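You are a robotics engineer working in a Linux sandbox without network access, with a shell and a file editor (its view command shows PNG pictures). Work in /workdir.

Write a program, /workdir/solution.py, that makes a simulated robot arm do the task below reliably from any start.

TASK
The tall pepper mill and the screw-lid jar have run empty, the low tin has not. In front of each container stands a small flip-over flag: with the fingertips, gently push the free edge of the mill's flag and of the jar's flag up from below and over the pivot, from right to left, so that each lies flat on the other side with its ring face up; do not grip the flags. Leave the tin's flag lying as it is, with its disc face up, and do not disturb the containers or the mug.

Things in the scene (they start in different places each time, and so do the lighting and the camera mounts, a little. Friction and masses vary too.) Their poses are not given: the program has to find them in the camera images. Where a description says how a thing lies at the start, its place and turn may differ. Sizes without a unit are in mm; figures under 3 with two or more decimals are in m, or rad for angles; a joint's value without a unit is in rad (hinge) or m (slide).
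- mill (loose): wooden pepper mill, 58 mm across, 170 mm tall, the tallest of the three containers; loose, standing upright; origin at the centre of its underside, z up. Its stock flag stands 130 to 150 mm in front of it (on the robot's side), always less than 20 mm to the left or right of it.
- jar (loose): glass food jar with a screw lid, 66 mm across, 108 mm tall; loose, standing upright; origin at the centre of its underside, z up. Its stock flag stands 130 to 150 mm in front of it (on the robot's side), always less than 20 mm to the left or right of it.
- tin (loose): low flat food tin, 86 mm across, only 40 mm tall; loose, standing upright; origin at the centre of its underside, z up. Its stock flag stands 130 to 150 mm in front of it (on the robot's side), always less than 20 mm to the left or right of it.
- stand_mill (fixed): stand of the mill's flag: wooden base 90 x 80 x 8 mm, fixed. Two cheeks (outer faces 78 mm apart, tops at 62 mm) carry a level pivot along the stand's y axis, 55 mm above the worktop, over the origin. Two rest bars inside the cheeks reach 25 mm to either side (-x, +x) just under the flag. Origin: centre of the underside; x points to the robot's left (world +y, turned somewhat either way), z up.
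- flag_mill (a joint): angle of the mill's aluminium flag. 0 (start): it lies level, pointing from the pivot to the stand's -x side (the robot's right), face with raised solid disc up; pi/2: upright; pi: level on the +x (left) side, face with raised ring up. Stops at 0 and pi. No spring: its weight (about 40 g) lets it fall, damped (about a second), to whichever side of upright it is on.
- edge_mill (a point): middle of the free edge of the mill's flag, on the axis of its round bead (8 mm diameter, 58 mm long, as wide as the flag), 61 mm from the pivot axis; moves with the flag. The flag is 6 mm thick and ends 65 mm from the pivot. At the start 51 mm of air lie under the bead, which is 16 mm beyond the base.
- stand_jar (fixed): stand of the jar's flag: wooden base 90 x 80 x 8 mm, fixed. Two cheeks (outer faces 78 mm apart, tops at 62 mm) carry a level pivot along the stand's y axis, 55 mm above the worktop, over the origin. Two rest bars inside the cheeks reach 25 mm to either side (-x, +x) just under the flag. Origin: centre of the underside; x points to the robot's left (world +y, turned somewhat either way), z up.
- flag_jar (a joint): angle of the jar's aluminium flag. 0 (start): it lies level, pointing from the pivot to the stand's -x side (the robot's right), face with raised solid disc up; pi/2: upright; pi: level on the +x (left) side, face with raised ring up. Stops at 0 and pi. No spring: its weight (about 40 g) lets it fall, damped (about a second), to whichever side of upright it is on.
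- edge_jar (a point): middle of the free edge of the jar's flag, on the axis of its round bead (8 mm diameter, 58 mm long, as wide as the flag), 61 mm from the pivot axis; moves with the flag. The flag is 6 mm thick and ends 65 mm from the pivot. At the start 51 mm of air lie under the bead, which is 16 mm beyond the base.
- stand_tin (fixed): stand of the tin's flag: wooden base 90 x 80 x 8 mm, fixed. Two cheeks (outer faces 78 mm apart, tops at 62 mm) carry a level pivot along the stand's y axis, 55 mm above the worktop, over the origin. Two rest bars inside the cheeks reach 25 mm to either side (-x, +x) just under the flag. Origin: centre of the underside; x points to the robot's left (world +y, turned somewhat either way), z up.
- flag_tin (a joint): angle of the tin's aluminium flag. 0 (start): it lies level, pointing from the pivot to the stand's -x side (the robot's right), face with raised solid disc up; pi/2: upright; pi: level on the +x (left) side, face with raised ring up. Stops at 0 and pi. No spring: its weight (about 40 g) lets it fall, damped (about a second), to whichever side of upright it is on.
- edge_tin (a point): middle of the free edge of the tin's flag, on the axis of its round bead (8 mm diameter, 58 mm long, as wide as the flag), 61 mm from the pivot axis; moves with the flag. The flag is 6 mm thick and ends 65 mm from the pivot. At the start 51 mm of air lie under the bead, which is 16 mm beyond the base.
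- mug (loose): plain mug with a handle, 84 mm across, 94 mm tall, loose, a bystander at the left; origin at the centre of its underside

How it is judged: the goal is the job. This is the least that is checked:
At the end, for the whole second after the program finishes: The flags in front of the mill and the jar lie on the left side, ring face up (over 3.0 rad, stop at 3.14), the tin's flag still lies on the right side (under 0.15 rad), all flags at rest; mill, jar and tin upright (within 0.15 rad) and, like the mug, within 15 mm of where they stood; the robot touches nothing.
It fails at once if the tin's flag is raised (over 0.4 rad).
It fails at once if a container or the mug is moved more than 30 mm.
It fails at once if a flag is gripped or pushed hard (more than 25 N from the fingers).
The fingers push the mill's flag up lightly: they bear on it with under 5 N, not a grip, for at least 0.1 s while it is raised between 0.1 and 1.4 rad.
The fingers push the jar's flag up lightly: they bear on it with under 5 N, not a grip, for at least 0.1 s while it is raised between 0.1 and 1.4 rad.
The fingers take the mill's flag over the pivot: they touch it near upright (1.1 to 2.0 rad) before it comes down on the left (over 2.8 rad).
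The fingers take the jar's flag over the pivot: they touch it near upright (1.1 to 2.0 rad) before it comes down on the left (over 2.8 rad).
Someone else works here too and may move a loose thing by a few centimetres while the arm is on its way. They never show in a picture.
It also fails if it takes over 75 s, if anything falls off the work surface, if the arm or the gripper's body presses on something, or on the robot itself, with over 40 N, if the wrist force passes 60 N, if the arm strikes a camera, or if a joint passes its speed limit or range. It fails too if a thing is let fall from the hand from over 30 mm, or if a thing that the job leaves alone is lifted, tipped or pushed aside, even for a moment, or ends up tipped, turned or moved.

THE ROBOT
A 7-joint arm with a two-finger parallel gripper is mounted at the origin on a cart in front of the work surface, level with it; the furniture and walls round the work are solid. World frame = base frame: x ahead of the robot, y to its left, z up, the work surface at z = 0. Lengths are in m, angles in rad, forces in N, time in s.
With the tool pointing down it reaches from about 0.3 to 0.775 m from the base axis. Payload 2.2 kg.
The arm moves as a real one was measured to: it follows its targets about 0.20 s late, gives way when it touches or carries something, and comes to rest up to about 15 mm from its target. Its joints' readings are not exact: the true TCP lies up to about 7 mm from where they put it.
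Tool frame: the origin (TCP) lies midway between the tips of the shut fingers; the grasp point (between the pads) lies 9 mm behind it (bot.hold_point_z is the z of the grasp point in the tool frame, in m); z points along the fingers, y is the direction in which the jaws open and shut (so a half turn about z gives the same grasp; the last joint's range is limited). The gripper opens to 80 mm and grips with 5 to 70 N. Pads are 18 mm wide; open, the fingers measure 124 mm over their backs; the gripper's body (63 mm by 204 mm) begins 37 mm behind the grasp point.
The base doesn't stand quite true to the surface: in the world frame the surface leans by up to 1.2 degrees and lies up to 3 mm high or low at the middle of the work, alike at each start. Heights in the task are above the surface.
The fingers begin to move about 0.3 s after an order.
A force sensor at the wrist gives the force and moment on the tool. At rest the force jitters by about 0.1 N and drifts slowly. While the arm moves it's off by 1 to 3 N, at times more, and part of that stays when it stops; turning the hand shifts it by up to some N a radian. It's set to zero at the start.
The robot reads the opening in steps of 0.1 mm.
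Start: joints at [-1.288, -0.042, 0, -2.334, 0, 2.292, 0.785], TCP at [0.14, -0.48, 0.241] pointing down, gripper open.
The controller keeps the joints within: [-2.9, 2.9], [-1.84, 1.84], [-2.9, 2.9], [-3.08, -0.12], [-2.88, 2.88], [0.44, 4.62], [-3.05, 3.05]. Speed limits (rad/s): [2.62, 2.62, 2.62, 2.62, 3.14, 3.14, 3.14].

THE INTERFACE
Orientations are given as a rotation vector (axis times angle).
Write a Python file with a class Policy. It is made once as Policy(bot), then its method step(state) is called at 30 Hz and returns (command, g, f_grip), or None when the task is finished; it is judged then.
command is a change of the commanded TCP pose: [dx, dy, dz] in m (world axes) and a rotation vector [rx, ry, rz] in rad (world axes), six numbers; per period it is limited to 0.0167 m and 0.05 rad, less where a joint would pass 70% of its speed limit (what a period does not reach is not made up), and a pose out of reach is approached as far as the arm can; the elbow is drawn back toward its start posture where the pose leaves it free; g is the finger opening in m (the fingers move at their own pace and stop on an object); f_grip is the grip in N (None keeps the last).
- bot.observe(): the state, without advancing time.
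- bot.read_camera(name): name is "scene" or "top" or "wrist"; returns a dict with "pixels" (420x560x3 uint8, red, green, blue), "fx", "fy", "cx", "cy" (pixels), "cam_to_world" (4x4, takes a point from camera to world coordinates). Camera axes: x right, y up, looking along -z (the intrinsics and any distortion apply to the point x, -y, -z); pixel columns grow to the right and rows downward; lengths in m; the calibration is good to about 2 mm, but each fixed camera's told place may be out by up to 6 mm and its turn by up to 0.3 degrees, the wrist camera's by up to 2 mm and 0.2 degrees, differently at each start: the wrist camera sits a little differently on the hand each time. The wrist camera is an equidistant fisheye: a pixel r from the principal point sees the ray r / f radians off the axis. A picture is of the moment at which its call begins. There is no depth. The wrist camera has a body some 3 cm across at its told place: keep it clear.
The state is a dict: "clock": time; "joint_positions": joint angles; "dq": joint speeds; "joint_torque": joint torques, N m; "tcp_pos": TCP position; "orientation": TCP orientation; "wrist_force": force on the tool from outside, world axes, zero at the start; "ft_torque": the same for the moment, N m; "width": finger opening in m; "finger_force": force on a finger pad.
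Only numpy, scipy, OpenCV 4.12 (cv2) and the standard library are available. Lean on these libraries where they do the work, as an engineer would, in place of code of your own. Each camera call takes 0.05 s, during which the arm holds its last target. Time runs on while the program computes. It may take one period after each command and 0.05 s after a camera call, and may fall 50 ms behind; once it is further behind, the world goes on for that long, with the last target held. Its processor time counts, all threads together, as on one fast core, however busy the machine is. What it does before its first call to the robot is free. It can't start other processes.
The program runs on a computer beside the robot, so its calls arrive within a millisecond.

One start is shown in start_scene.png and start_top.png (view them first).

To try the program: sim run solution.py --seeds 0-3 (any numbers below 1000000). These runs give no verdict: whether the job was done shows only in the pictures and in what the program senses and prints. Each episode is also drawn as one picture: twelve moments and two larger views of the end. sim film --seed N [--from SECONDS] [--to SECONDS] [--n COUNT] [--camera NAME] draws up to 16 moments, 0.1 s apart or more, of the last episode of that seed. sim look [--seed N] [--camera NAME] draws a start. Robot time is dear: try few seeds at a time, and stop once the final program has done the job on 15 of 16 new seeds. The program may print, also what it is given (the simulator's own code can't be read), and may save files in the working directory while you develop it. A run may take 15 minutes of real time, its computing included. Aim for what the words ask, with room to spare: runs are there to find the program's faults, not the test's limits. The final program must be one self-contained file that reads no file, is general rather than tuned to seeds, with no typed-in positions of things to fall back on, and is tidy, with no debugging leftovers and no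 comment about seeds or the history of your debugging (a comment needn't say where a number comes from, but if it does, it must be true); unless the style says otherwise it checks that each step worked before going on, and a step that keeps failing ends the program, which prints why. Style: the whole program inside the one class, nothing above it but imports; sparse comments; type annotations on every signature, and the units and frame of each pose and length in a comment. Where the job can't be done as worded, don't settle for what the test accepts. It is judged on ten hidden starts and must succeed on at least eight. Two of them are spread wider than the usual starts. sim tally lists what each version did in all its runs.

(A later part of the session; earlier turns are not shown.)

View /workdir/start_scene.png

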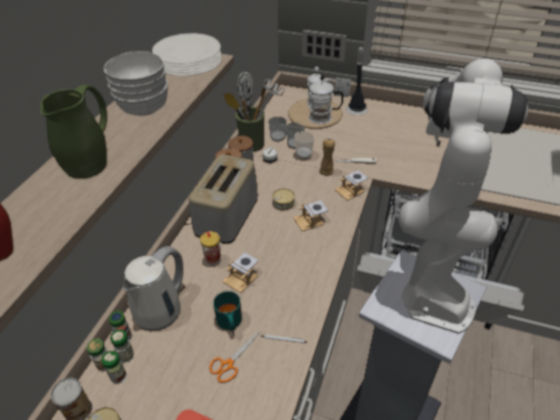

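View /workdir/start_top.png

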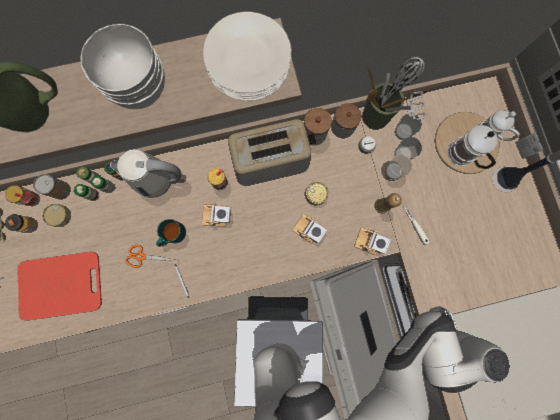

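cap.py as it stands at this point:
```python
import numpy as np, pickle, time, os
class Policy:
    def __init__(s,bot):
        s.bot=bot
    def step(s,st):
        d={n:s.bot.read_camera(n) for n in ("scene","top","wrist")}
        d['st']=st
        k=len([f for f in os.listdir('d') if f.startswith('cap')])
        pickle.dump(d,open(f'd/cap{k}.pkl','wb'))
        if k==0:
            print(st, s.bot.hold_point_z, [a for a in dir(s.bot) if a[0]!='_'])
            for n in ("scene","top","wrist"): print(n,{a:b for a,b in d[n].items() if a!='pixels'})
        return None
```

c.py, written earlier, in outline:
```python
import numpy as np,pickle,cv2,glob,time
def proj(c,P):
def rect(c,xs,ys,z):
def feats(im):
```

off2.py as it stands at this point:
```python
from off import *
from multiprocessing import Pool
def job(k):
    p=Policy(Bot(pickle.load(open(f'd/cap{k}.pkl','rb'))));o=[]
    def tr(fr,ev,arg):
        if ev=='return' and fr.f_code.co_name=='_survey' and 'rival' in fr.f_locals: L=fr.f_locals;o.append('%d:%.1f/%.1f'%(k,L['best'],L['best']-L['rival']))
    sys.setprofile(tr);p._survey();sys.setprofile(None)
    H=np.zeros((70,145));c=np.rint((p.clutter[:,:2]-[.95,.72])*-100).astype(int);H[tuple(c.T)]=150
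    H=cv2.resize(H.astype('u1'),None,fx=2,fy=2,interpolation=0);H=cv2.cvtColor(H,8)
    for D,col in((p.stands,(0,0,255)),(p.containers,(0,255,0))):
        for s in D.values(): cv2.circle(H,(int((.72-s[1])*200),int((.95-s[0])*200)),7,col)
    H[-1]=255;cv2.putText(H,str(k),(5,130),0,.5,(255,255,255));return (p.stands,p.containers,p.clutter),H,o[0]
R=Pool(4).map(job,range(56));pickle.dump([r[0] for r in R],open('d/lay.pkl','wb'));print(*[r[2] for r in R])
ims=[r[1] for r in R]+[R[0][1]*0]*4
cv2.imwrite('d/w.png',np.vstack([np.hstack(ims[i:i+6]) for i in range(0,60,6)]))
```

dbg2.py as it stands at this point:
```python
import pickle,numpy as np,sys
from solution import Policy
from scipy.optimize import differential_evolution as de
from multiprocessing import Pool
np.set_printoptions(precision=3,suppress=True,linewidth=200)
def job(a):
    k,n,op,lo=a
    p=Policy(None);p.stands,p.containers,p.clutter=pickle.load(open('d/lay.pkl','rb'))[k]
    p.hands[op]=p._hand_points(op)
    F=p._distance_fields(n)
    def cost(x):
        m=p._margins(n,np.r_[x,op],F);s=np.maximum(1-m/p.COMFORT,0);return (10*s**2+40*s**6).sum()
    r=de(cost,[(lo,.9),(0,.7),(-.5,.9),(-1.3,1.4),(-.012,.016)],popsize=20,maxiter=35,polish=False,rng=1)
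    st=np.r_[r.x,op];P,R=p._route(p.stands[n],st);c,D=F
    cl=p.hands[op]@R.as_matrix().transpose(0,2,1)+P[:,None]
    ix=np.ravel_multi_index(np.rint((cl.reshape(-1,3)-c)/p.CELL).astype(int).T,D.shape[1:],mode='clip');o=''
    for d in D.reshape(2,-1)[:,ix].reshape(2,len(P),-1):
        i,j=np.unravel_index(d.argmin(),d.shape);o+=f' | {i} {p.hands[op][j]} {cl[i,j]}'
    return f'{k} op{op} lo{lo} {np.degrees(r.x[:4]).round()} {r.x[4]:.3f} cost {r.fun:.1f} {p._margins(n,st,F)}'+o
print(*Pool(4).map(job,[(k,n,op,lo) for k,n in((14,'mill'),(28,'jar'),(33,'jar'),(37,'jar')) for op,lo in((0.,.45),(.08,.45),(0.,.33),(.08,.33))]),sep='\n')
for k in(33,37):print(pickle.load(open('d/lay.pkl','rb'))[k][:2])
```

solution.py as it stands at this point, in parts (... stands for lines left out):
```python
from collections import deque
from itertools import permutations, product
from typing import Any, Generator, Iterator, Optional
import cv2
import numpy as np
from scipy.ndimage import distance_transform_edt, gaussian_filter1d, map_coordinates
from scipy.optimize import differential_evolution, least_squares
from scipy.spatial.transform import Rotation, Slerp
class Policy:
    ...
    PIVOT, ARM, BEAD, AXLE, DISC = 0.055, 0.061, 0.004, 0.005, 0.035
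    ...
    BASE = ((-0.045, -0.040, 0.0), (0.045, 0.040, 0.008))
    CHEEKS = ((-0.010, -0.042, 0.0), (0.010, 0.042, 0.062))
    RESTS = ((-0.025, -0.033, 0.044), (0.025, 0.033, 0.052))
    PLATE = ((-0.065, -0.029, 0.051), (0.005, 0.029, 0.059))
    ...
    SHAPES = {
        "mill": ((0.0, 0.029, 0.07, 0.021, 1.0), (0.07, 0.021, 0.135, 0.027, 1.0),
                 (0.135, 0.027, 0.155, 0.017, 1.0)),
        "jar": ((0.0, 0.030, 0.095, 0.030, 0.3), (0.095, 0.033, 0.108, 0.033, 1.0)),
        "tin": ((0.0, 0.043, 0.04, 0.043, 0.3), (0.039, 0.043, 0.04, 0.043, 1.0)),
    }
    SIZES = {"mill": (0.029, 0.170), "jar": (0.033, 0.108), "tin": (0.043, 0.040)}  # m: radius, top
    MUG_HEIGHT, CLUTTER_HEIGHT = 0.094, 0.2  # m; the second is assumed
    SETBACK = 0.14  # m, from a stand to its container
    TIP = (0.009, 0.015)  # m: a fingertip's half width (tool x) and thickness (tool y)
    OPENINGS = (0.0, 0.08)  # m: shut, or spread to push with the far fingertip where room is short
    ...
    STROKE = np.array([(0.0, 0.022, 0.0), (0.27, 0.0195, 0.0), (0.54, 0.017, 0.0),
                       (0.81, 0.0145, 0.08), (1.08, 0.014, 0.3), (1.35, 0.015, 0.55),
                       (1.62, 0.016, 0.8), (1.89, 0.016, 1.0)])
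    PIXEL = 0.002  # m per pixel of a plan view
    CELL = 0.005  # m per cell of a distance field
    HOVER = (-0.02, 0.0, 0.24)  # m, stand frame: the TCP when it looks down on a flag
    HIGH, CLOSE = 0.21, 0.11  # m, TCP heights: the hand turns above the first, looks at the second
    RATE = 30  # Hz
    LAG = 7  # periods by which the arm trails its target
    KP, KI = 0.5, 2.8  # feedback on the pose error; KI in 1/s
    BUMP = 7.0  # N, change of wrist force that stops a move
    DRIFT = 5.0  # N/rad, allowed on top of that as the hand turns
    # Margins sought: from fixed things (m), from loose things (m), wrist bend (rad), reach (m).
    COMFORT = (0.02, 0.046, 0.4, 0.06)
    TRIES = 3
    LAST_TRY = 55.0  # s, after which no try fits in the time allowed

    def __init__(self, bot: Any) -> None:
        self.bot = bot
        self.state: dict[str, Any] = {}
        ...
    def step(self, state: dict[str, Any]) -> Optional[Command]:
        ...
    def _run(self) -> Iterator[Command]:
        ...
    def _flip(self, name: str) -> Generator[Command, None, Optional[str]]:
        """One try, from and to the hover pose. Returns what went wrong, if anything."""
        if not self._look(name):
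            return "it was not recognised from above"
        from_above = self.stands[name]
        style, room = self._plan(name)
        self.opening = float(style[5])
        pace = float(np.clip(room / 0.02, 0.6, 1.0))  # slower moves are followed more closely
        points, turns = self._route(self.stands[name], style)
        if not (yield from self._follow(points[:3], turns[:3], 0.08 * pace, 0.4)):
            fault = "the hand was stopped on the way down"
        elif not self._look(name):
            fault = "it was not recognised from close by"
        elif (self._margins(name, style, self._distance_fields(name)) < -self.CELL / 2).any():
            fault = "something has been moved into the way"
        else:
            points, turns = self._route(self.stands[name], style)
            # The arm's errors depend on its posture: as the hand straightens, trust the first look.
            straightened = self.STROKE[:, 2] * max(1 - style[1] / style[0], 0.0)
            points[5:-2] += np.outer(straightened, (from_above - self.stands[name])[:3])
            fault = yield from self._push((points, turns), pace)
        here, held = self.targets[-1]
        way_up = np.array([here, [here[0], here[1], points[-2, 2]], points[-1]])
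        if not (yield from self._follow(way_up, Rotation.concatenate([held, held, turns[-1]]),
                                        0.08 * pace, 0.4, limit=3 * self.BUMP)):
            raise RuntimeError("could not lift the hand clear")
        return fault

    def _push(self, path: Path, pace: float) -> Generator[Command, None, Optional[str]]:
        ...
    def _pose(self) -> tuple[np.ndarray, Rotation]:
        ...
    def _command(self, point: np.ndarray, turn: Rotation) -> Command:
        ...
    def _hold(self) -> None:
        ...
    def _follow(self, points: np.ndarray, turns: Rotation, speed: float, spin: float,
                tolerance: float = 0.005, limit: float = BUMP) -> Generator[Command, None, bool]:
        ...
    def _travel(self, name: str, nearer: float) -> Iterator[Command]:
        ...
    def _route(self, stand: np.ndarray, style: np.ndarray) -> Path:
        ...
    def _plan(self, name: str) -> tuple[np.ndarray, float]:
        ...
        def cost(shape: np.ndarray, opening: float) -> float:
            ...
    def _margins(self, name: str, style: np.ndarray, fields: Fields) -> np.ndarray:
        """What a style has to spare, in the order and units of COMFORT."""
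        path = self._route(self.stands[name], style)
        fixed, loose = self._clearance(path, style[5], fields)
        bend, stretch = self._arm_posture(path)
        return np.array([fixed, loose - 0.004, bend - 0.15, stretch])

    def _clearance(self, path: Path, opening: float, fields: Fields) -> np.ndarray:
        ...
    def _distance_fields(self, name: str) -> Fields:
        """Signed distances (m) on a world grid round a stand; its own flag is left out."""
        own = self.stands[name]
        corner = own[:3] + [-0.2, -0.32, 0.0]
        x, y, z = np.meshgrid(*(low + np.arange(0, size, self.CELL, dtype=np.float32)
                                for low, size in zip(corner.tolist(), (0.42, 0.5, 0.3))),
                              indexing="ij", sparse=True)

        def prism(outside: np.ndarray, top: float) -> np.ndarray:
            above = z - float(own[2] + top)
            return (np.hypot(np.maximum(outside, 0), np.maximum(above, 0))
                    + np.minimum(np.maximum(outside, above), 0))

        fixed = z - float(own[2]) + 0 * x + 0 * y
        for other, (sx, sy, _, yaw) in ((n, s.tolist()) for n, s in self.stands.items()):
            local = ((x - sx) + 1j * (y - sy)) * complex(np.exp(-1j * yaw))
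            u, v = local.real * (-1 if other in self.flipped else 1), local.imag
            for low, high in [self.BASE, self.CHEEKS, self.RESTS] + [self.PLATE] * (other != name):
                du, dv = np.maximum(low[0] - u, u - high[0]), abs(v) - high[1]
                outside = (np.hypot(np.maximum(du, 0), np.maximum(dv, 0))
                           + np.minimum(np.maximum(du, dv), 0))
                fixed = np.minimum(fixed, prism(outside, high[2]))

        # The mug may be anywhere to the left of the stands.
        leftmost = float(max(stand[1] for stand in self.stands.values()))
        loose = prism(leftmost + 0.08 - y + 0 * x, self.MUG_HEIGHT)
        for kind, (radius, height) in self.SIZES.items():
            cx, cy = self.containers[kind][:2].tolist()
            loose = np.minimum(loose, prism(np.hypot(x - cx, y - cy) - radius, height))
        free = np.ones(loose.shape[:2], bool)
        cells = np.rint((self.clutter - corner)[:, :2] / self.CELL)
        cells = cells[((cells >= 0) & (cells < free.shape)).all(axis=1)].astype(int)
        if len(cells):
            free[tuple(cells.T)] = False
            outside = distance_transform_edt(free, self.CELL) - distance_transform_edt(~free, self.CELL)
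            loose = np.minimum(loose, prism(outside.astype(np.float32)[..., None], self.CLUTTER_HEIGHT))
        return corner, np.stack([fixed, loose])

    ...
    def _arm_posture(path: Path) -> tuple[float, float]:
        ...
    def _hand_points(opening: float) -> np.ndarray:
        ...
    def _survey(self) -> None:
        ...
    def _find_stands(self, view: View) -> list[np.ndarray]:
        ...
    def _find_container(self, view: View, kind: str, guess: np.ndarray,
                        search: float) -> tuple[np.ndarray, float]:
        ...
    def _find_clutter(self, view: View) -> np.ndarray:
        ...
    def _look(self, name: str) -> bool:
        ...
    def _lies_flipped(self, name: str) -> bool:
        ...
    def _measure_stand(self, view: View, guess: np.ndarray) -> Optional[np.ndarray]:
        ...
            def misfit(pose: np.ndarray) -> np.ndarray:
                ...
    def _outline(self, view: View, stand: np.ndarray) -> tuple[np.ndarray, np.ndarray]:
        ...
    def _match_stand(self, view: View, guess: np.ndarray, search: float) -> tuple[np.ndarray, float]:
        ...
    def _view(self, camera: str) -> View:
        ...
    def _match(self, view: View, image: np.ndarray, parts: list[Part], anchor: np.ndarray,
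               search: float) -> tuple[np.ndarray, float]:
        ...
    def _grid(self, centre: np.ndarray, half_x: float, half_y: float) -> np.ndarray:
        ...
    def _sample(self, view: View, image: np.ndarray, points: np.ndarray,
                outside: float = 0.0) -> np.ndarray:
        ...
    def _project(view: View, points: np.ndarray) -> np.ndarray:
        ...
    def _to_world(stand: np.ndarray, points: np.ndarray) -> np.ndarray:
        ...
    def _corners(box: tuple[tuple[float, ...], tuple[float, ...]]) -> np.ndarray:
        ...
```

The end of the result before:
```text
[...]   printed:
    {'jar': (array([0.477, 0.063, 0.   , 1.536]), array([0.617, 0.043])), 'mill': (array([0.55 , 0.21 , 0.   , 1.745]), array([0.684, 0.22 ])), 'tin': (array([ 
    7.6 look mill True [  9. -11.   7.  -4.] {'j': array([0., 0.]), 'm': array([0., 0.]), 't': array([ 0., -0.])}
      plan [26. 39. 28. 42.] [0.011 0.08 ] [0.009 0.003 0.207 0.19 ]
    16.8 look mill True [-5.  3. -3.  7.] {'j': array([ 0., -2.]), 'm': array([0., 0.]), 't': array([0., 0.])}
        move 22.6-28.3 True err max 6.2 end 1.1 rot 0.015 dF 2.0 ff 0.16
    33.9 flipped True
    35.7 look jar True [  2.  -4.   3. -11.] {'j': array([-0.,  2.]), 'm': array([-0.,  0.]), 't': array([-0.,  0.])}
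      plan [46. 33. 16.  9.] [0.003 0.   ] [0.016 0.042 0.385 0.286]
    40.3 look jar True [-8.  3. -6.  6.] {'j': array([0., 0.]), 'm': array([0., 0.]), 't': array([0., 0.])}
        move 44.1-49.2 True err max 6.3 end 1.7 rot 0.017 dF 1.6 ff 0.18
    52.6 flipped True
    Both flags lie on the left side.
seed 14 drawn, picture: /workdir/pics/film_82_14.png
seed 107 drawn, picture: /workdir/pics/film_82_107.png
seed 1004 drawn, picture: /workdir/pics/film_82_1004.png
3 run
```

```bash
cd /workdir; md5sum solution.py; sim run solution.py --seeds 2000-2007 | grep -v -e drawn -e printed: | sed 's/(forces smoothed.*limit)//'
```

```text
eb26ff3baf46b8a5583eac3850470e54  solution.py
seed 2000: ran (41.81 s, 2.44 s of it while the program computed)
  peaks : {'wrist_N': 0.96, 'joint_speed': 0.44}
    Both flags lie on the left side.
seed 2001: ran (42.93 s, 3.42 s of it while the program computed)
  peaks : {'wrist_N': 1.07, 'joint_speed': 0.44}
    Both flags lie on the left side.
seed 2002: ran (43.23 s, 2.33 s of it while the program computed)
  peaks : {'wrist_N': 0.83, 'joint_speed': 0.41}
    Both flags lie on the left side.
seed 2003: ran (12.05 s, 4.75 s of it while the program computed)
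  peaks : {'wrist_N': 0.38, 'joint_speed': 0.14}
    Stopped: no room for the hand at the jar's flag
seed 2004: ran (40.28 s, 2.71 s of it while the program computed)
  peaks : {'wrist_N': 1.08, 'joint_speed': 0.37}
    Both flags lie on the left side.
seed 2005: ran (44.25 s, 3.42 s of it while the program computed)
  peaks : {'wrist_N': 0.76, 'joint_speed': 0.39}
    Both flags lie on the left side.
seed 2006: ran (44.57 s, 3.97 s of it while the program computed)
  peaks : {'wrist_N': 0.98, 'joint_speed': 0.38}
    Both flags lie on the left side.
seed 2007: ran (50.47 s, 5.47 s of it while the program computed)
  peaks : {'wrist_N': 0.95, 'joint_speed': 0.33}
    Both flags lie on the left side.
8 run
```

```bash
cd /workdir; cp $(ls pics/film_*_2003.png) d/f.png; sim run cap.py --seeds 2003 | tail -1; sed -i 's/range(56)/range(57)/; s/R\[0\]\[1\]\*0\]\*4/R[0][1]*0]*3/' off2.py; OMP_NUM_THREADS=1 python3 off2.py >/dev/null; sed -i "s/((14,'mill'),(28,'jar'),(33,'jar'),(37,'jar'))/((56,'jar'),)/; s/for k in(33,37)/for k in(56,)/" dbg2.py; OMP_NUM_THREADS=1 python3 dbg2.py
```

View /workdir/d/f.png

```text
1 run
56 op0.0 lo0.45 [ 32.  40.  41. -63.] 0.016 cost 54.0 [0.    0.023 0.298 0.124] | 3 [-0.032 -0.102 -0.046] [0.617 0.092 0.002] | 2 [-0.032 -0.006 -0.046] [0.631 0.156 0.143]
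56 op0.08 lo0.45 [ 31.  39.  40. -59.] 0.016 cost 52.9 [0.    0.024 0.329 0.124] | 3 [-0.009 -0.055 -0.02 ] [ 0.603  0.122 -0.016] | 2 [-0.032  0.054 -0.046] [0.632 0.168 0.186]
56 op0.0 lo0.33 [ 31.  40.  43. -62.] 0.016 cost 54.1 [0.    0.023 0.284 0.124] | 3 [-0.032 -0.102 -0.046] [0.617 0.092 0.002] | 2 [-0.032 -0.006 -0.046] [0.63  0.157 0.143]
56 op0.08 lo0.33 [ 30.  39.  40. -58.] 0.016 cost 52.9 [0.    0.025 0.318 0.124] | 3 [-0.009 -0.055 -0.02 ] [ 0.602  0.122 -0.015] | 2 [-0.032  0.054 -0.046] [0.631 0.168 0.186]
({'mill': array([ 0.514, -0.007,  0.   ,  1.501]), 'tin': array([ 0.6  , -0.223,  0.   ,  2.059]), 'jar': array([0.597, 0.285, 0.   , 1.885])}, {'mill': array([ 0.658, -0.001,  0.   ]), 'tin': array([ 0.726, -0.196,  0.   ]), 'jar': array([0.747, 0.285, 0.   ])})
```

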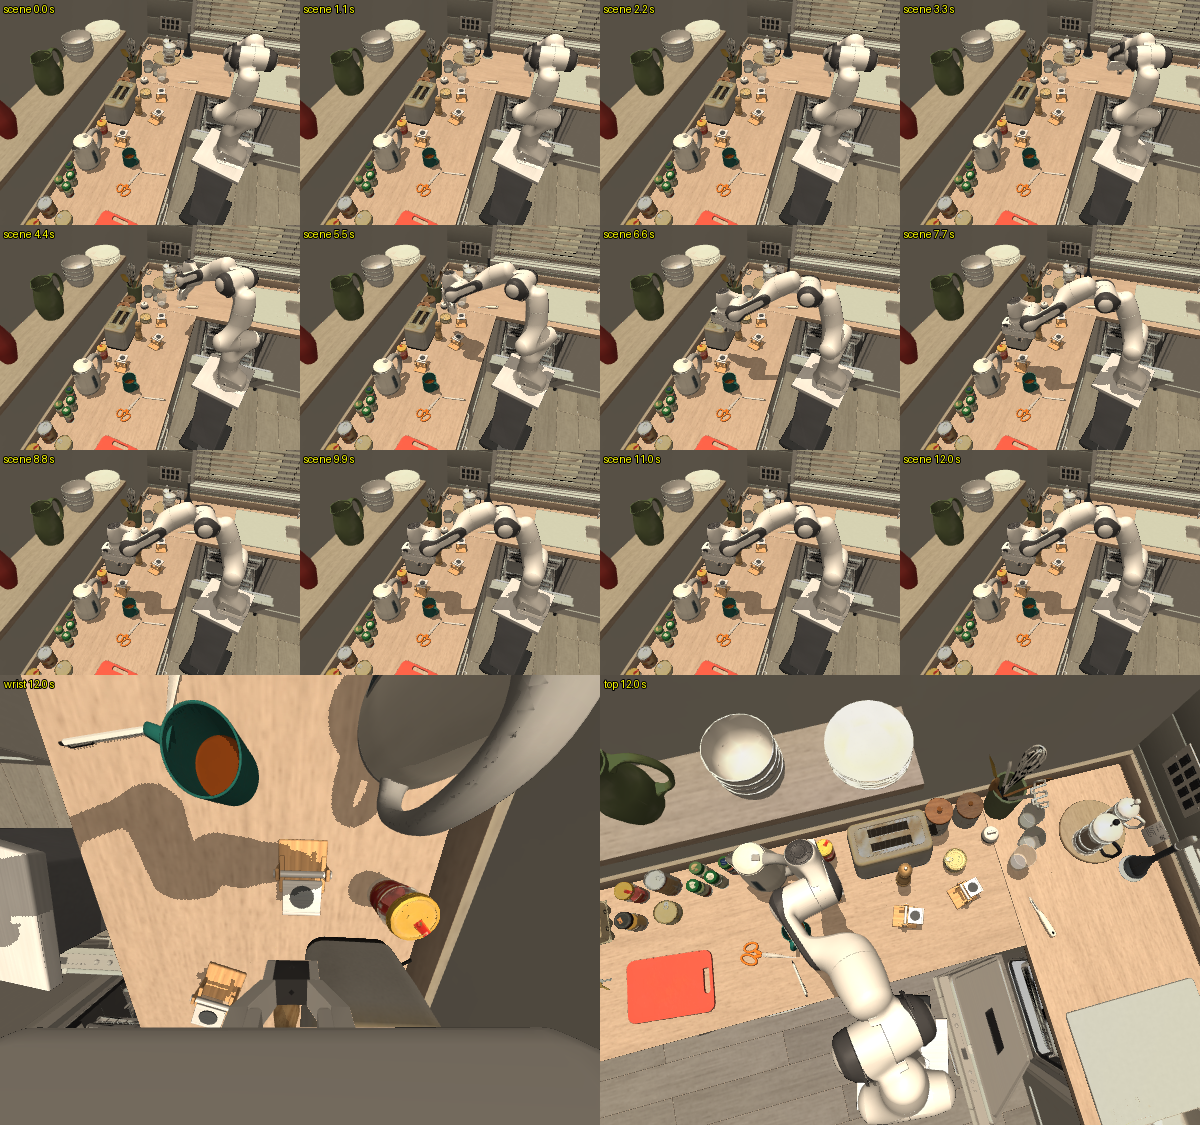

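```bash
cd /workdir; sed -i 's/corner = own\[:3\] + \[-0.2, -0.32, 0.0\]/corner = own[:3] + [-0.2, -0.32, -0.03]/; s/(0.42, 0.5, 0.3))/(0.42, 0.5, 0.33))/' solution.py; sed -i "s/((56,'jar'),)/((56,'jar'),(28,'jar'))/; s/(0,.7),(-.5,.9),(-1.3,1.4),(-.012,.016)/(0,.8),(-.5,.9),(-1.6,1.6),(-.012,.014)/" dbg2.py; OMP_NUM_THREADS=1 python3 dbg2.py; python3 - <<'E'
import sys;sys.path.insert(0,'/workdir')
from c import *
from solution import Policy
d=pickle.load(open('/workdir/d/cap56.pkl','rb'));S,C,K=pickle.load(open('/workdir/d/lay.pkl','rb'))[56]
im=rect(d['top'],np.arange(.85,.45,-.0005),np.arange(.5,-.05,-.0005),0)[...,::-1].astype('u1').copy()
for x,y,_ in K: cv2.circle(im,(int((.5-y)*2000),int((.85-x)*2000)),1,(0,0,255))
cv2.imwrite('/workdir/d/w.png',im)
E
```

View /workdir/d/w.png

```text
56 op0.0 lo0.45 [ 26.  35.  14. -75.] 0.014 cost 48.6 [0.004 0.004 0.383 0.124] | 4 [ 0.    -0.102 -0.046] [0.608 0.104 0.007] | 3 [-0.045 -0.015 -0.115] [0.65  0.128 0.138]
56 op0.08 lo0.45 [34. 43. 35. 84.] 0.014 cost 58.5 [0.004 0.002 0.305 0.124] | 4 [-0.009 -0.04   0.   ] [0.578 0.301 0.056] | 2 [ 0.032  0.102 -0.046] [0.651 0.137 0.107]
56 op0.0 lo0.33 [ 21.  23.  18. -72.] 0.014 cost 21.9 [0.006 0.013 0.24  0.124] | 4 [ 0.009 -0.015  0.   ] [0.604 0.201 0.006] | 2 [-0.032 -0.042 -0.046] [0.64  0.137 0.138]
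56 op0.08 lo0.33 [26. 37. 27. 42.] 0.014 cost 64.5 [ 0.009 -0.001  0.202  0.124] | 4 [-0.009  0.04   0.   ] [0.605 0.22  0.011] | 2 [ 0.032  0.102 -0.081] [0.655 0.158 0.195]
28 op0.0 lo0.45 [ 26.   4.   9. -92.] 0.014 cost 9.1 [0.009 0.022 0.249 0.104] | 4 [-0.009 -0.015  0.   ] [0.624 0.191 0.012] | 3 [-0.045  0.015 -0.115] [0.637 0.146 0.157]
28 op0.08 lo0.45 [45. 46. 26. 45.] 0.014 cost 30.7 [0.011 0.007 0.143 0.104] | 4 [ 0.009 -0.04   0.   ] [0.582 0.288 0.052] | 4 [ 0.032  0.102 -0.046] [0.652 0.154 0.058]
28 op0.0 lo0.33 [ 26.   5.   9. -92.] 0.014 cost 9.0 [0.009 0.023 0.241 0.104] | 4 [-0.009 -0.015  0.   ] [0.624 0.19  0.012] | 8 [-0.045 -0.015 -0.115] [0.636 0.156 0.184]
28 op0.08 lo0.33 [51. 44. 20.  9.] 0.014 cost 34.9 [0.009 0.005 0.231 0.104] | 4 [-0.009 -0.055  0.   ] [0.529 0.261 0.009] | 2 [ 0.021  0.102 -0.046] [0.653 0.147 0.163]
({'mill': array([ 0.514, -0.007,  0.   ,  1.501]), 'tin': array([ 0.6  , -0.223,  0.   ,  2.059]), 'jar': array([0.597, 0.285, 0.   , 1.885])}, {'mill': array([ 0.658, -0.001,  0.   ]), 'tin': array([ 0.726, -0.196,  0.   ]), 'jar': array([0.747, 0.285, 0.   ])})
```

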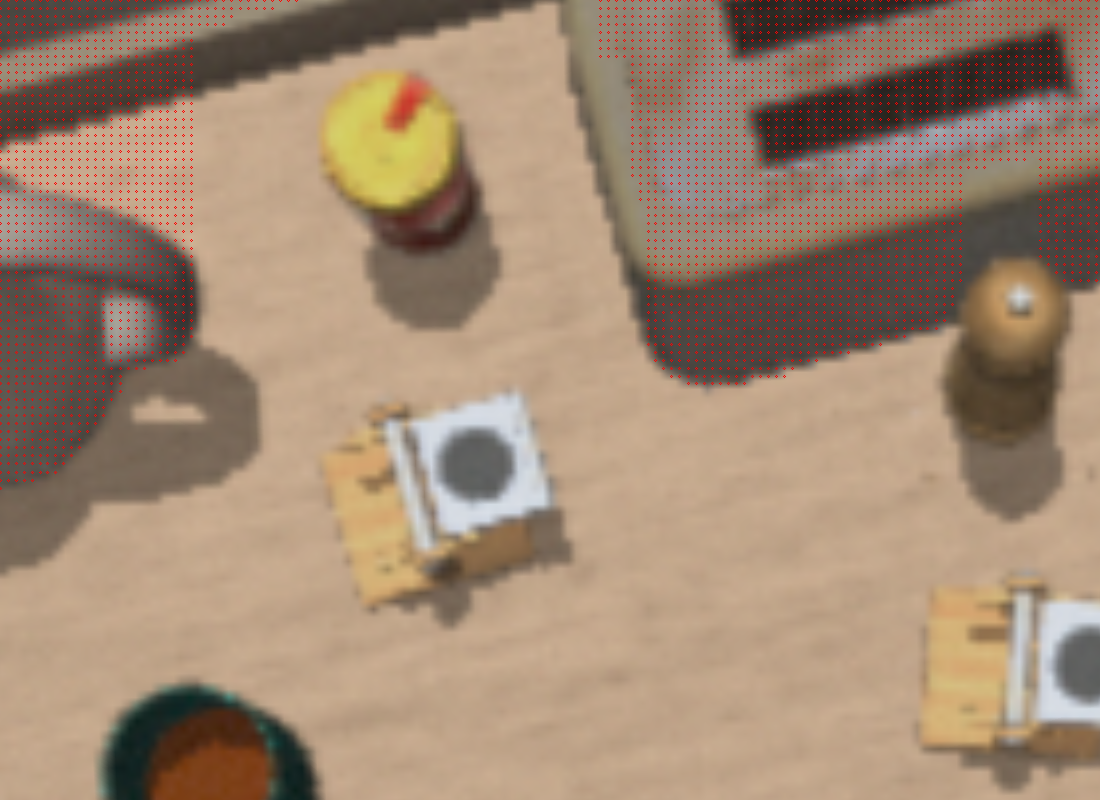

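```bash
cd /workdir; sed -i 's/loose - 0.004, bend/loose - 0.002, bend/; s/COMFORT = (0.02, 0.046,/COMFORT = (0.02, 0.048,/; s/< -self.CELL \/ 2).any()/< -0.002).any()/' solution.py; sed -i 's/range(56)/range(57)/' plan.py; OMP_NUM_THREADS=1 python3 plan.py | cut -c1-165 > /tmp/pl; python3 - <<'E'
import re
n=0
for l in open('/tmp/pl'):
    m=re.search(r'clr \[\s*(-?\d+)\.\s+(-?\d+)\.',l);n+='0.08]' in l.split('clr')[0].split('style')[-1]
    if 'no room' in l or (m and (int(m[1])<10 or int(m[2])<25)): print(l,end='')
print(n,'spread')
E
sim run dev.py --seeds 2003 | cut -c1-160
```

```text
14 mill [0.55 0.21]   10 style [27. 37. 28. 41.] [0.01 0.08] clr [10.  6.] bend [0.37 0.2 ] cpu 6.2 T 26.9 dq [1.26 0.33 0.7 ] @23.8 q4 -2.42 -2.03 q5 2.08 q6 2.82 q
18 mill [0.56 0.3 ]    6 style [26.  9.  0.  0.] [0.01 0.08] clr [14. 22.] bend [0.54 0.15] cpu 2.1 T 19.8 dq [0.99 0.32 1.  ] @6.8 q4 -2.33 -1.85 q5 0.95 q6 2.65 q7
28 jar  [0.63 0.27]   -6 style [50. 39. 21. 13.] [0.01 0.08] clr [11.  6.] bend [0.3 0.1] cpu 5.8 T 26.3 dq [1.85 0.54 1.52] @23.8 q4 -2.33 -1.61 q5 2.10 q6 2.88 q7 
33 jar  [0.51 0.2 ]   18 style [ 26.   2. -24.  42.] [-0.01  0.08] clr [12. 13.] bend [0.9  0.16] cpu 5.4 T 23.7 dq [0.23 0.35 0.49] @21.6 q4 -2.33 -1.88 q5 0.37 q6 
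35 mill [ 0.53 -0.11]   10 style [ 33.  40.  12. -12.] [0.01 0.  ] clr [ 8. 31.] bend [0.89 0.17] cpu 3.9 T 18.3 dq [0.6  0.52 0.7 ] @3.4 q4 -2.17 -1.92 q5 0.88 q6 2
37 jar  [ 0.52 -0.07]  -14 style [26. 25. -9. 46.] [0.01 0.08] clr [4. 9.] bend [0.76 0.26] cpu 5.6 T 21.0 dq [0.4  0.15 0.61] @0.7 q4 -2.33 -2.25 q5 0.66 q6 2.40 q7
56 no room for the hand at the jar's flag
29 spread
seed 2003: ran (38.71 s, 9.94 s of it while the program computed)
  peaks (forces smoothed over 0.04 s; joint_speed as a share of its limit): {'wrist_N': 2.31, 'joint_speed': 0.31}
  printed:
    {'mill': (array([ 0.514, -0.007,  0.   ,  1.501]), array([ 0.658, -0.001])), 'tin': (array([ 0.6  , -0.223,  0.   ,  2.059]), array([ 0.726, -0.196])), 'jar
        move 0.0-7.7 True err max 4.1 end 3.5 rot 0.015 dF 8.9 ff 0.00
    7.7 look jar True [ 11.  -7.   4. -28.] {'m': array([0., 0.]), 't': array([0., 0.]), 'j': array([0., 2.])}
      plan [27. 37. 27. 39.] [0.011 0.08 ] [0.009 0.001 0.223 0.117]
        move 7.7-15.3 True err max 8.8 end 0.7 rot 0.024 dF 5.7 ff 0.00
    15.4 look jar True [-5.  6. -2. 12.] {'m': array([0., 0.]), 't': array([0., 0.]), 'j': array([ 0., -2.])}
        move 15.4-20.4 True err max 8.8 end 1.2 rot 0.027 dF 4.0 ff 0.00
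    20.4 flipped False
    The jar's flag is not over: something has been moved into the way
        move 20.4-21.1 True err max 11.2 end 6.7 rot 0.021 dF 2.8 ff 0.00
    21.1 look jar True [ 4. -6.  2. -9.] {'m': array([0., 0.]), 't': array([0., 0.]), 'j': array([0., 2.])}
      plan [28. 34. 28. 38.] [0.011 0.08 ] [0.009 0.001 0.236 0.117]
        move 21.1-28.5 True err max 8.4 end 0.7 rot 0.022 dF 5.2 ff 0.00
    28.6 look jar True [-5.  6. -3. 10.] {'m': array([0., 0.]), 't': array([0., 0.]), 'j': array([ 0., -2.])}
        move 28.6-33.6 True err max 8.8 end 1.2 rot 0.029 dF 4.2 ff 0.00
    33.6 flipped False
    The jar's flag is not over: something has been moved into the way
        move 33.6-34.3 True err max 16.5 end 5.1 rot 0.023 dF 2.6 ff 0.00
    34.4 look jar True [ 5. -6.  2. -3.] {'m': array([0., 0.]), 't': array([0., 0.]), 'j': array([0., 0.])}
    Stopped: no room for the hand at the jar's flag
seed 2003 drawn, picture: /workdir/pics/film_92_2003.png
1 run
```

```bash
cd /workdir; sed -i 's/loose - 0.002, bend/loose - 0.004, bend/; s/COMFORT = (0.02, 0.048,/COMFORT = (0.02, 0.046,/; s/< -0.002).any()/< -self.CELL \/ 2).any()/; s/something has been moved into the way/the way is no longer clear/' solution.py; python3 -m pyflakes solution.py 2>&1 | tail -3; sed -n '/# Finding things/,$p' solution.py | head -150; md5sum solution.py; sim run solution.py --seeds 3000-3007 | grep -v -e drawn -e printed: | sed 's/(forces smoothed.*limit)//'
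```

```text
    # Finding things

    def _survey(self) -> None:
        """Find stands, containers and clutter with the fixed cameras, and pair them up."""
        top, scene = self._view("top"), self._view("scene")
        stands = self._find_stands(top)
        found, score = {}, {}
        for i, kind in product(range(3), self.SHAPES):
            fits = []
            for bearing in (-0.5, 0.0, 0.5):
                guess = stands[i][:3] + self.SETBACK * np.array([np.cos(bearing), np.sin(bearing), 0])
                place, from_top = self._find_container(top, kind, guess, 0.036)
                from_side = self._find_container(scene, kind, place, 0.02)[1]
                stray = max(abs(np.linalg.norm(place - stands[i][:3]) - self.SETBACK) - 0.02, 0)
                fits.append((place, from_top + from_side - stray / 0.02))
            found[i, kind], score[i, kind] = max(fits, key=lambda fit: fit[1])
        ranked = sorted(((sum(score[pair] for pair in enumerate(order)), order)
                         for order in permutations(self.SHAPES)), reverse=True)
        best, order = ranked[0]
        rival = next(total for total, other in ranked if other.index("tin") != order.index("tin"))
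        if best < 3.6 or best - rival < 0.1:
            raise RuntimeError("could not tell the containers apart")
        self.stands = dict(zip(order, stands))
        self.containers = {kind: found[i, kind] for i, kind in enumerate(order)}
        self.clutter = self._find_clutter(top)

    def _find_stands(self, view: View) -> list[np.ndarray]:
        """Search the arm's reach for dark discs, and keep the three that lie on a stand."""
        centre = np.array([0.52, 0.0, self.PIVOT + 0.004])
        grid = self._grid(centre, 0.28, 0.6)
        blue = np.log(self._sample(view, view["pixels"][..., 2].astype(np.float32), grid) + 8)
        disc = cv2.circle(np.ones((27, 27), np.float32), (13, 13), round(0.017 / self.PIXEL), 0, -1)
        likeness = np.pad(cv2.matchTemplate(blue, cv2.GaussianBlur(disc, (0, 0), 1),
                                            cv2.TM_CCOEFF_NORMED), 13)
        candidates = []
        for _ in range(8):
            _, disc_score, _, (column, row) = cv2.minMaxLoc(likeness)
            cv2.circle(likeness, (column, row), 25, 0, -1)
            x, y = grid[row, column, :2]
            stand = np.array([x, y, 0.0, np.pi / 2])
            for turns in (np.arange(-60, 61, 12), np.arange(-6, 7, 2)):
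                guesses = [np.array([x + self.DISC * np.cos(yaw), y + self.DISC * np.sin(yaw), 0, yaw])
                           for yaw in stand[3] + np.radians(turns)]
                stand, stand_score = max((self._match_stand(view, guess, 0.004) for guess in guesses),
                                         key=lambda fit: fit[1])
            candidates.append((disc_score + stand_score, stand))
        candidates.sort(key=lambda candidate: -candidate[0])
        if candidates[2][0] < 1.5:
            raise RuntimeError("could not find three flags")
        return [stand for _, stand in candidates[:3]]

    def _find_container(self, view: View, kind: str, guess: np.ndarray,
                        search: float) -> tuple[np.ndarray, float]:
        """World place of a container within search (m) of guess, and the match's score."""
        turn = np.linspace(0, 2 * np.pi, 24, endpoint=False)
        ring = np.column_stack([np.cos(turn), np.sin(turn), 0 * turn])
        solids = [(np.vstack([ring * r0 + [0, 0, z0], ring * r1 + [0, 0, z1]]), warmth)
                  for z0, r0, z1, r1, warmth in self.SHAPES[kind]]
        level = self.SIZES[kind][1] * (0.5 if kind == "mill" else 1.0)
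        image = np.maximum(view["warmth"], 0)
        place, score = guess, 0.0
        for reach in (search, 0.01):
            parts = [(points + place, warmth) for points, warmth in solids]
            shift, score = self._match(view, image, parts, place + [0, 0, level], reach)
            place = place + shift
        return place, score

    def _find_clutter(self, view: View) -> np.ndarray:
        """World points on the worktop that lie under or behind sizeable grey things."""
        plates = np.array([self._to_world(stand, [-0.058, 0.0, self.PIVOT])
                           for stand in self.stands.values()])
        log = np.log(cv2.GaussianBlur(view["pixels"], (0, 0), 1).astype(np.float32) + 4)
        warmth, green = cv2.GaussianBlur(view["warmth"], (0, 0), 1), log[..., 1] - log[..., 0]
        plate_warmth, plate_green = (np.median(self._sample(view, image, plates))
                                     for image in (view["warmth"], green))
        grey = ((warmth < 0.2 * plate_warmth) & (green < plate_green + 0.2)).astype(np.float32)
        for stand in self.stands.values():
            outline = self._project(view, self._to_world(stand, self._corners(self.PLATE)))
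            cv2.fillConvexPoly(grey, cv2.convexHull(np.rint(outline).astype(np.int32)), 0)
        grey = cv2.morphologyEx(grey, cv2.MORPH_OPEN, np.ones((7, 7), np.uint8))
        points = self._grid(np.array([0.6, 0.0, 0.0]), 0.25, 0.7)[::2, ::2]
        _, labels, stats, _ = cv2.connectedComponentsWithStats(
            (self._sample(view, grey, points) > 0.5).astype(np.uint8))
        # Specks are cutlery lying flat; what reaches the near border is the drop off the edge.
        solid = stats[:, cv2.CC_STAT_AREA] * (2 * self.PIXEL) ** 2 > 0.0016
        solid &= stats[:, cv2.CC_STAT_TOP] > 0
        solid[0] = False
        return points[np.logical_or.accumulate(solid[labels], axis=0)]

    def _look(self, name: str) -> bool:
        """Measure a stand with the wrist camera, and check where the containers near it are now."""
        view = self._view("wrist")
        stand = self._measure_stand(view, self.stands[name])
        if stand is None:
            return False
        # The correction is mostly an error between cameras and arm, which neighbours share.
        shift = stand[:3] - self.stands[name][:3]
        self.top_offset = self.top_offset + shift
        self.clutter = self.clutter + shift
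        for kind in self.SHAPES:
            self.stands[kind] = self.stands[kind] + np.r_[shift, 0.0]
            self.containers[kind] = self.containers[kind] + shift
        self.stands[name] = stand
        top = self._view("top")
        top["cam_to_world"] = np.array(top["cam_to_world"])
        top["cam_to_world"][:3, 3] += self.top_offset
        for kind, place in self.containers.items():
            if np.linalg.norm(place - stand[:3]) < 0.3:
                seen, score = max((self._find_container(v, kind, place, 0.05) for v in (view, top)),
                                  key=lambda fit: fit[1])
                if score > 0.78:
                    self.containers[kind] = seen
        return True

    def _lies_flipped(self, name: str) -> bool:
        """A flag flat on the left looks like one at rest on a stand turned half round."""
        stand = self.stands[name]
        seen = self._measure_stand(self._view("wrist"), stand + [0, 0, 0, np.pi])
        return seen is not None and bool(np.linalg.norm(seen[:3] - stand[:3]) < 0.02)

    def _measure_stand(self, view: View, guess: np.ndarray) -> Optional[np.ndarray]:
        """Fit the outline of plate and axle to a wrist picture; None if it does not fit."""
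        stand, score = self._match_stand(view, guess, 0.024)
        if score < 0.6:
            return None
        steps = np.linspace(-0.005, 0.005, 41)
        for _ in range(3):
            edge, normal = self._outline(view, stand)
            probes = self._to_world(stand, edge[:, None] + steps[:, None] * normal[:, None])
            rise = gaussian_filter1d(self._sample(view, view["warmth"], probes), 2, axis=1, order=1)
            peak = (rise > 0.008) & (rise >= np.roll(rise, 1, 1)) & (rise >= np.roll(rise, -1, 1))
            peak &= rise > 0.25 * rise.max(axis=1, keepdims=True)
            rows = np.flatnonzero(peak.any(axis=1))
            if len(rows) < 0.6 * len(edge):
                return None
            pixels = self._project(view, probes[rows])
            target = pixels[np.arange(len(rows)), np.where(peak[rows], abs(steps), 1).argmin(axis=1)]
            across = pixels[:, -1] - pixels[:, 0]
            across /= np.linalg.norm(across, axis=1, keepdims=True)

            def misfit(pose: np.ndarray) -> np.ndarray:
                model = self._project(view, self._to_world(pose, edge[rows]))
                return ((model - target) * across).sum(axis=1)

            fit = least_squares(misfit, stand, loss="soft_l1", f_scale=0.5, x_scale=[1, 1, 3, 30])
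            stand = fit.x
        good = (abs(fit.fun) < 1.5).sum() > 0.7 * len(edge) and abs(stand[2] - guess[2]) < 0.025
        return stand if good else None

    def _outline(self, view: View, stand: np.ndarray) -> tuple[np.ndarray, np.ndarray]:
cd1ceae52c0631a36105effc25e05d8a  solution.py
seed 3000: ran (47.3 s, 4.93 s of it while the program computed)
  peaks : {'wrist_N': 0.82, 'joint_speed': 0.31}
    Both flags lie on the left side.
seed 3001: ran (43.79 s, 2.46 s of it while the program computed)
  peaks : {'wrist_N': 1.1, 'joint_speed': 0.39}
    Both flags lie on the left side.
seed 3002: ran (44.13 s, 5.23 s of it while the program computed)
  peaks : {'wrist_N': 1.13, 'joint_speed': 0.27}
    Both flags lie on the left side.
seed 3003: ran (45.5 s, 4.67 s of it while the program computed)
  peaks : {'wrist_N': 1.08, 'joint_speed': 0.35}
    Both flags lie on the left side.
seed 3004: ran (42.5 s, 2.23 s of it while the program computed)
  peaks : {'wrist_N': 1.0, 'joint_speed': 0.34}
    Both flags lie on the left side.
seed 3005: ran (45.2 s, 3.97 s of it while the program computed)
  peaks : {'wrist_N': 0.96, 'joint_speed': 0.24}
    Both flags lie on the left side.
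seed 3006: ran (42.6 s, 3.33 s of it while the program computed)
  peaks : {'wrist_N': 0.89, 'joint_speed': 0.36}
    Both flags lie on the left side.
seed 3007: ran (44.1 s, 2.8 s of it while the program computed)
  peaks : {'wrist_N': 1.02, 'joint_speed': 0.42}
    Both flags lie on the left side.
8 run
```

```bash
cd /workdir; sim run solution.py --seeds 3008-3015 | grep -v -e drawn -e printed: | sed 's/(forces smoothed.*limit)//'; for s in $(seq 3000 3015); do echo $s $(sim look --seed $s --camera top) $(ls pics/film_*_$s.png); done > /tmp/l; python3 - <<'E'
import cv2,numpy as np
T=[]
for l in open('/tmp/l'):
    s,_,a,b=l.split();A=cv2.resize(cv2.imread(a),(600,450),interpolation=cv2.INTER_AREA);F=cv2.imread('/workdir/'+b);B=F[675:,600:];W=F[675:,:600]
    c=lambda I:cv2.resize(I[140:290,150:450],None,fx=1.2,fy=1.2,interpolation=cv2.INTER_CUBIC)
    D=cv2.absdiff(A,B)
    t=np.hstack([c(B),c(cv2.add(D,D)),cv2.resize(W[:360,60:540],(240,180),interpolation=cv2.INTER_AREA)]);cv2.putText(t,s,(3,172),0,.5,(0,255,255),2);T.append(t)
cv2.imwrite('/workdir/d/w.png',np.vstack([np.hstack(T[i:i+2]) for i in range(0,16,2)]))
E
sim tally
```

View /workdir/d/w.png

```text
seed 3008: ran (44.26 s, 2.76 s of it while the program computed)
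  peaks : {'wrist_N': 1.04, 'joint_speed': 0.44}
    Both flags lie on the left side.
seed 3009: ran (44.67 s, 3.5 s of it while the program computed)
  peaks : {'wrist_N': 0.88, 'joint_speed': 0.42}
    Both flags lie on the left side.
seed 3010: ran (44.88 s, 4.55 s of it while the program computed)
  peaks : {'wrist_N': 1.41, 'joint_speed': 0.38}
    Both flags lie on the left side.
seed 3011: ran (43.53 s, 4.29 s of it while the program computed)
  peaks : {'wrist_N': 0.89, 'joint_speed': 0.43}
    Both flags lie on the left side.
seed 3012: ran (46.63 s, 3.17 s of it while the program computed)
  peaks : {'wrist_N': 0.83, 'joint_speed': 0.37}
    Both flags lie on the left side.
seed 3013: ran (44.95 s, 4.48 s of it while the program computed)
  peaks : {'wrist_N': 1.01, 'joint_speed': 0.25}
    Both flags lie on the left side.
seed 3014: ran (44.19 s, 4.72 s of it while the program computed)
  peaks : {'wrist_N': 1.08, 'joint_speed': 0.25}
    Both flags lie on the left side.
seed 3015: ran (44.19 s, 3.89 s of it while the program computed)
  peaks : {'wrist_N': 1.06, 'joint_speed': 0.39}
    Both flags lie on the left side.
8 run
version 1, cap.py: 57 runs, on seeds 0-27,100-125,1001,1004,2003; peak wrist force 0 N, highest fall 0 mm, largest shift of a thing to be left alone 0 mm
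version 2, probe.py: 1 runs, on seeds 3; peak wrist force 1 N, highest fall 0 mm, largest shift of a thing to be left alone 0 mm
version 3, dev.py: 1 runs, on seeds 3; peak wrist force 2 N, highest fall 0 mm, largest shift of a thing to be left alone 0 mm
version 4, dev.py: 4 runs, on seeds 5,14,17-18; peak wrist force 2 N, highest fall 0 mm, largest shift of a thing to be left alone 0 mm
version 5, dev.py: 12 runs, on seeds 4,14,17,19,21,100,107,1001,1004,2003; peak wrist force 4 N, highest fall 0 mm, largest shift of a thing to be left alone 0 mm
version 6, dev2.py: 1 runs, on seeds 2; peak wrist force 1 N, highest fall 0 mm, largest shift of a thing to be left alone 0 mm
version 7, solution.py: 8 runs, on seeds 1000-1007; peak wrist force 21 N, highest fall 0 mm, largest shift of a thing to be left alone 0 mm
version 8, solution.py: 8 runs, on seeds 2000-2007; peak wrist force 1 N, highest fall 0 mm, largest shift of a thing to be left alone 0 mm
version 9, solution.py as it stands: 16 runs, on seeds 3000-3015; peak wrist force 1 N, highest fall 0 mm, largest shift of a thing to be left alone 0 mm
```

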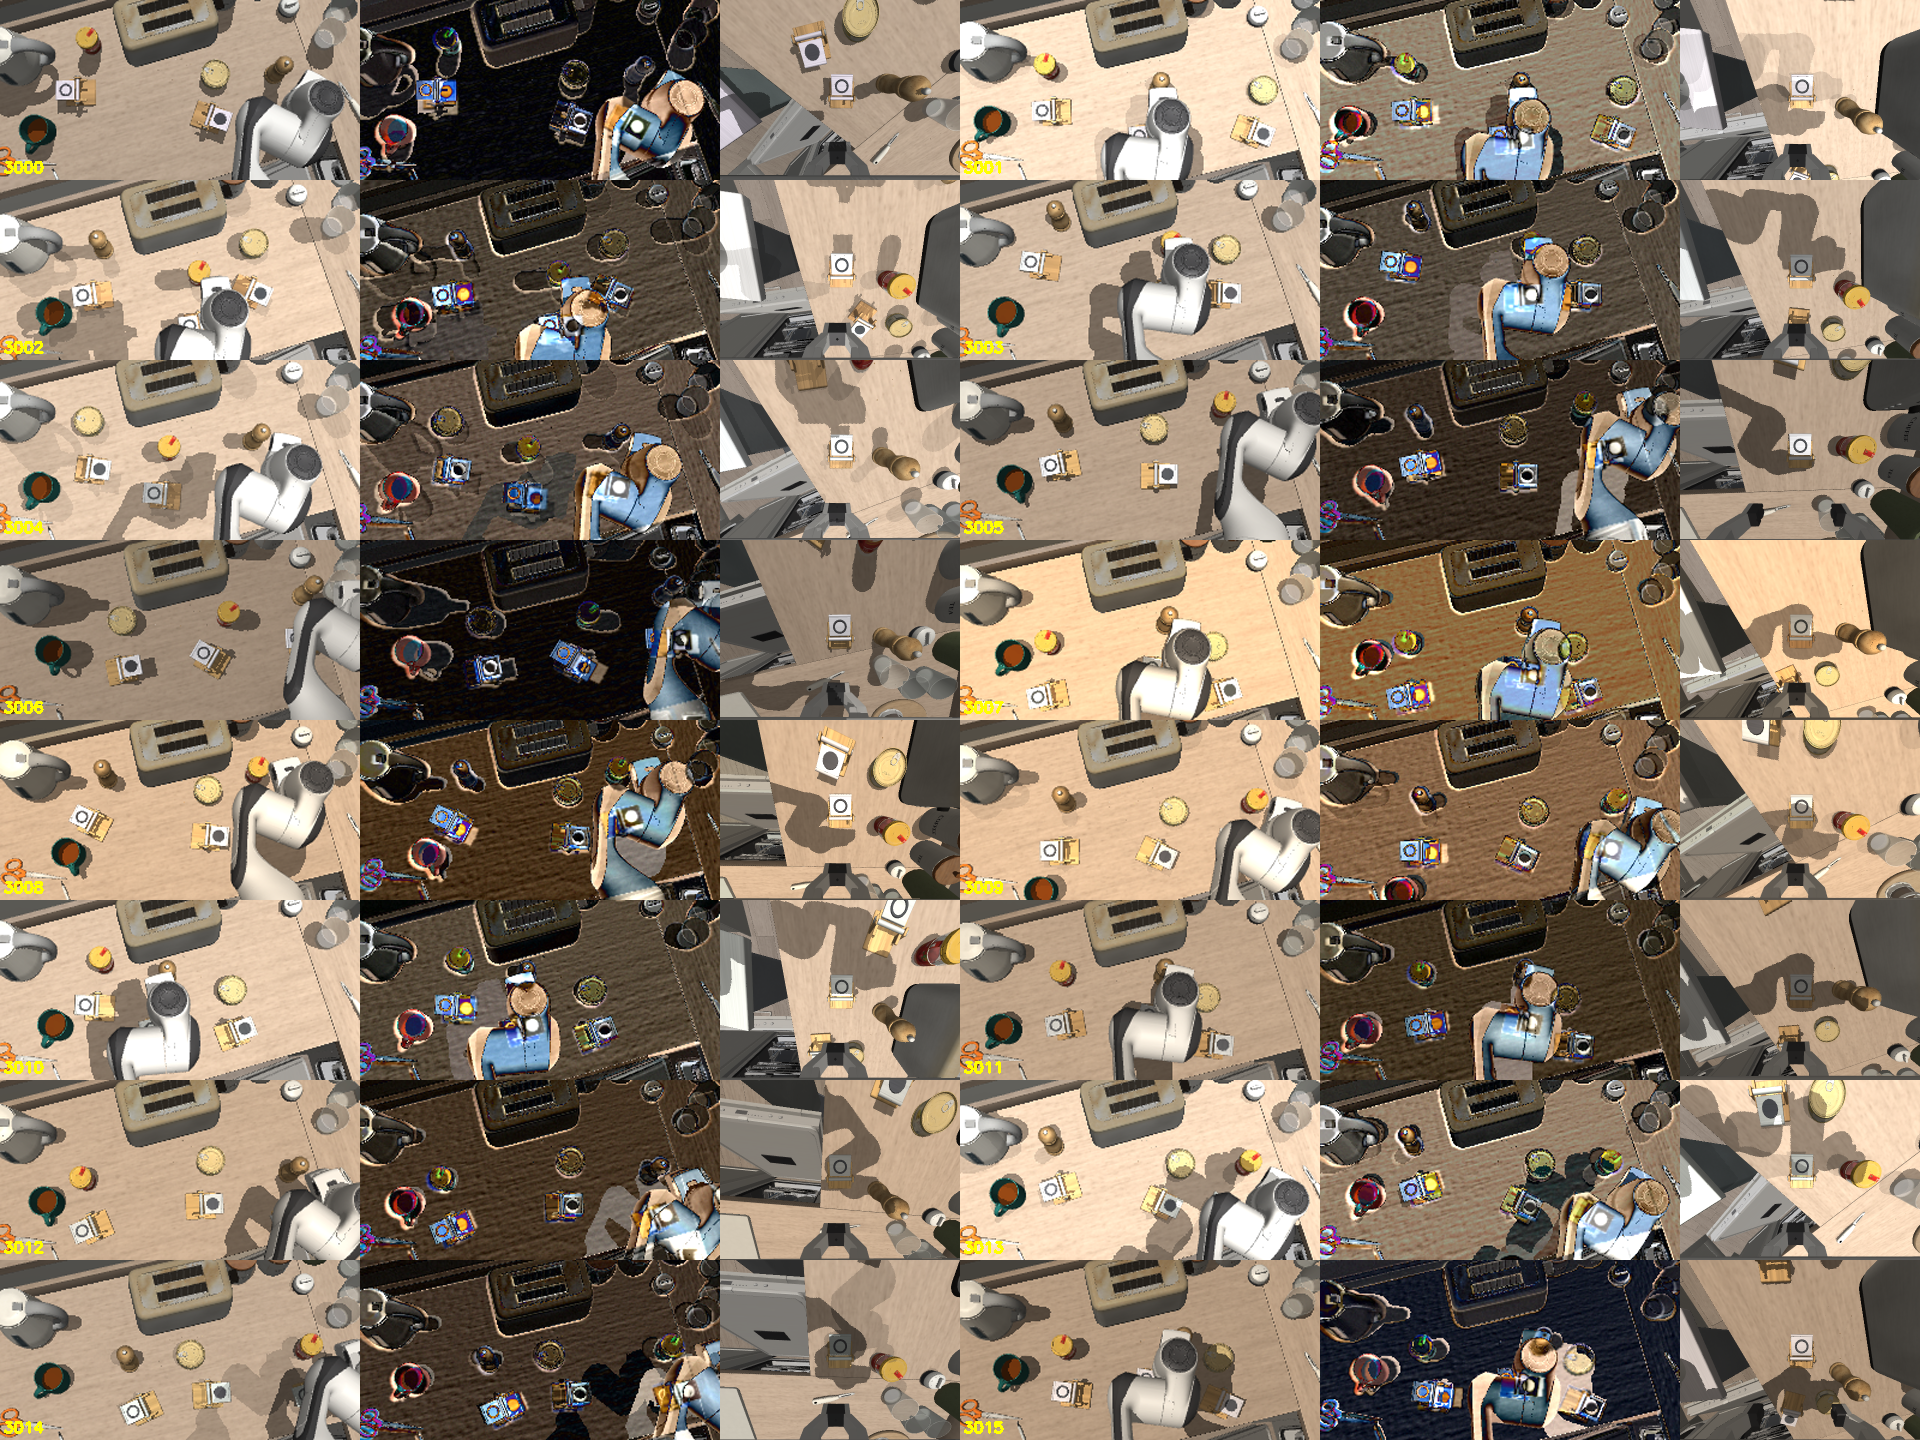

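```bash
cd /workdir; mkdir -p scratch; mv an.py c.py cap.py dbg.py dbg2.py dev.py dev2.py off.py off2.py plan.py probe.py stress.py v.py v2.py v3.py v4.py d scratch/; rm -rf __pycache__; md5sum solution.py; ls
```

```text
cd1ceae52c0631a36105effc25e05d8a  solution.py
pics
scratch
solution.py
start_scene.png
start_top.png
```

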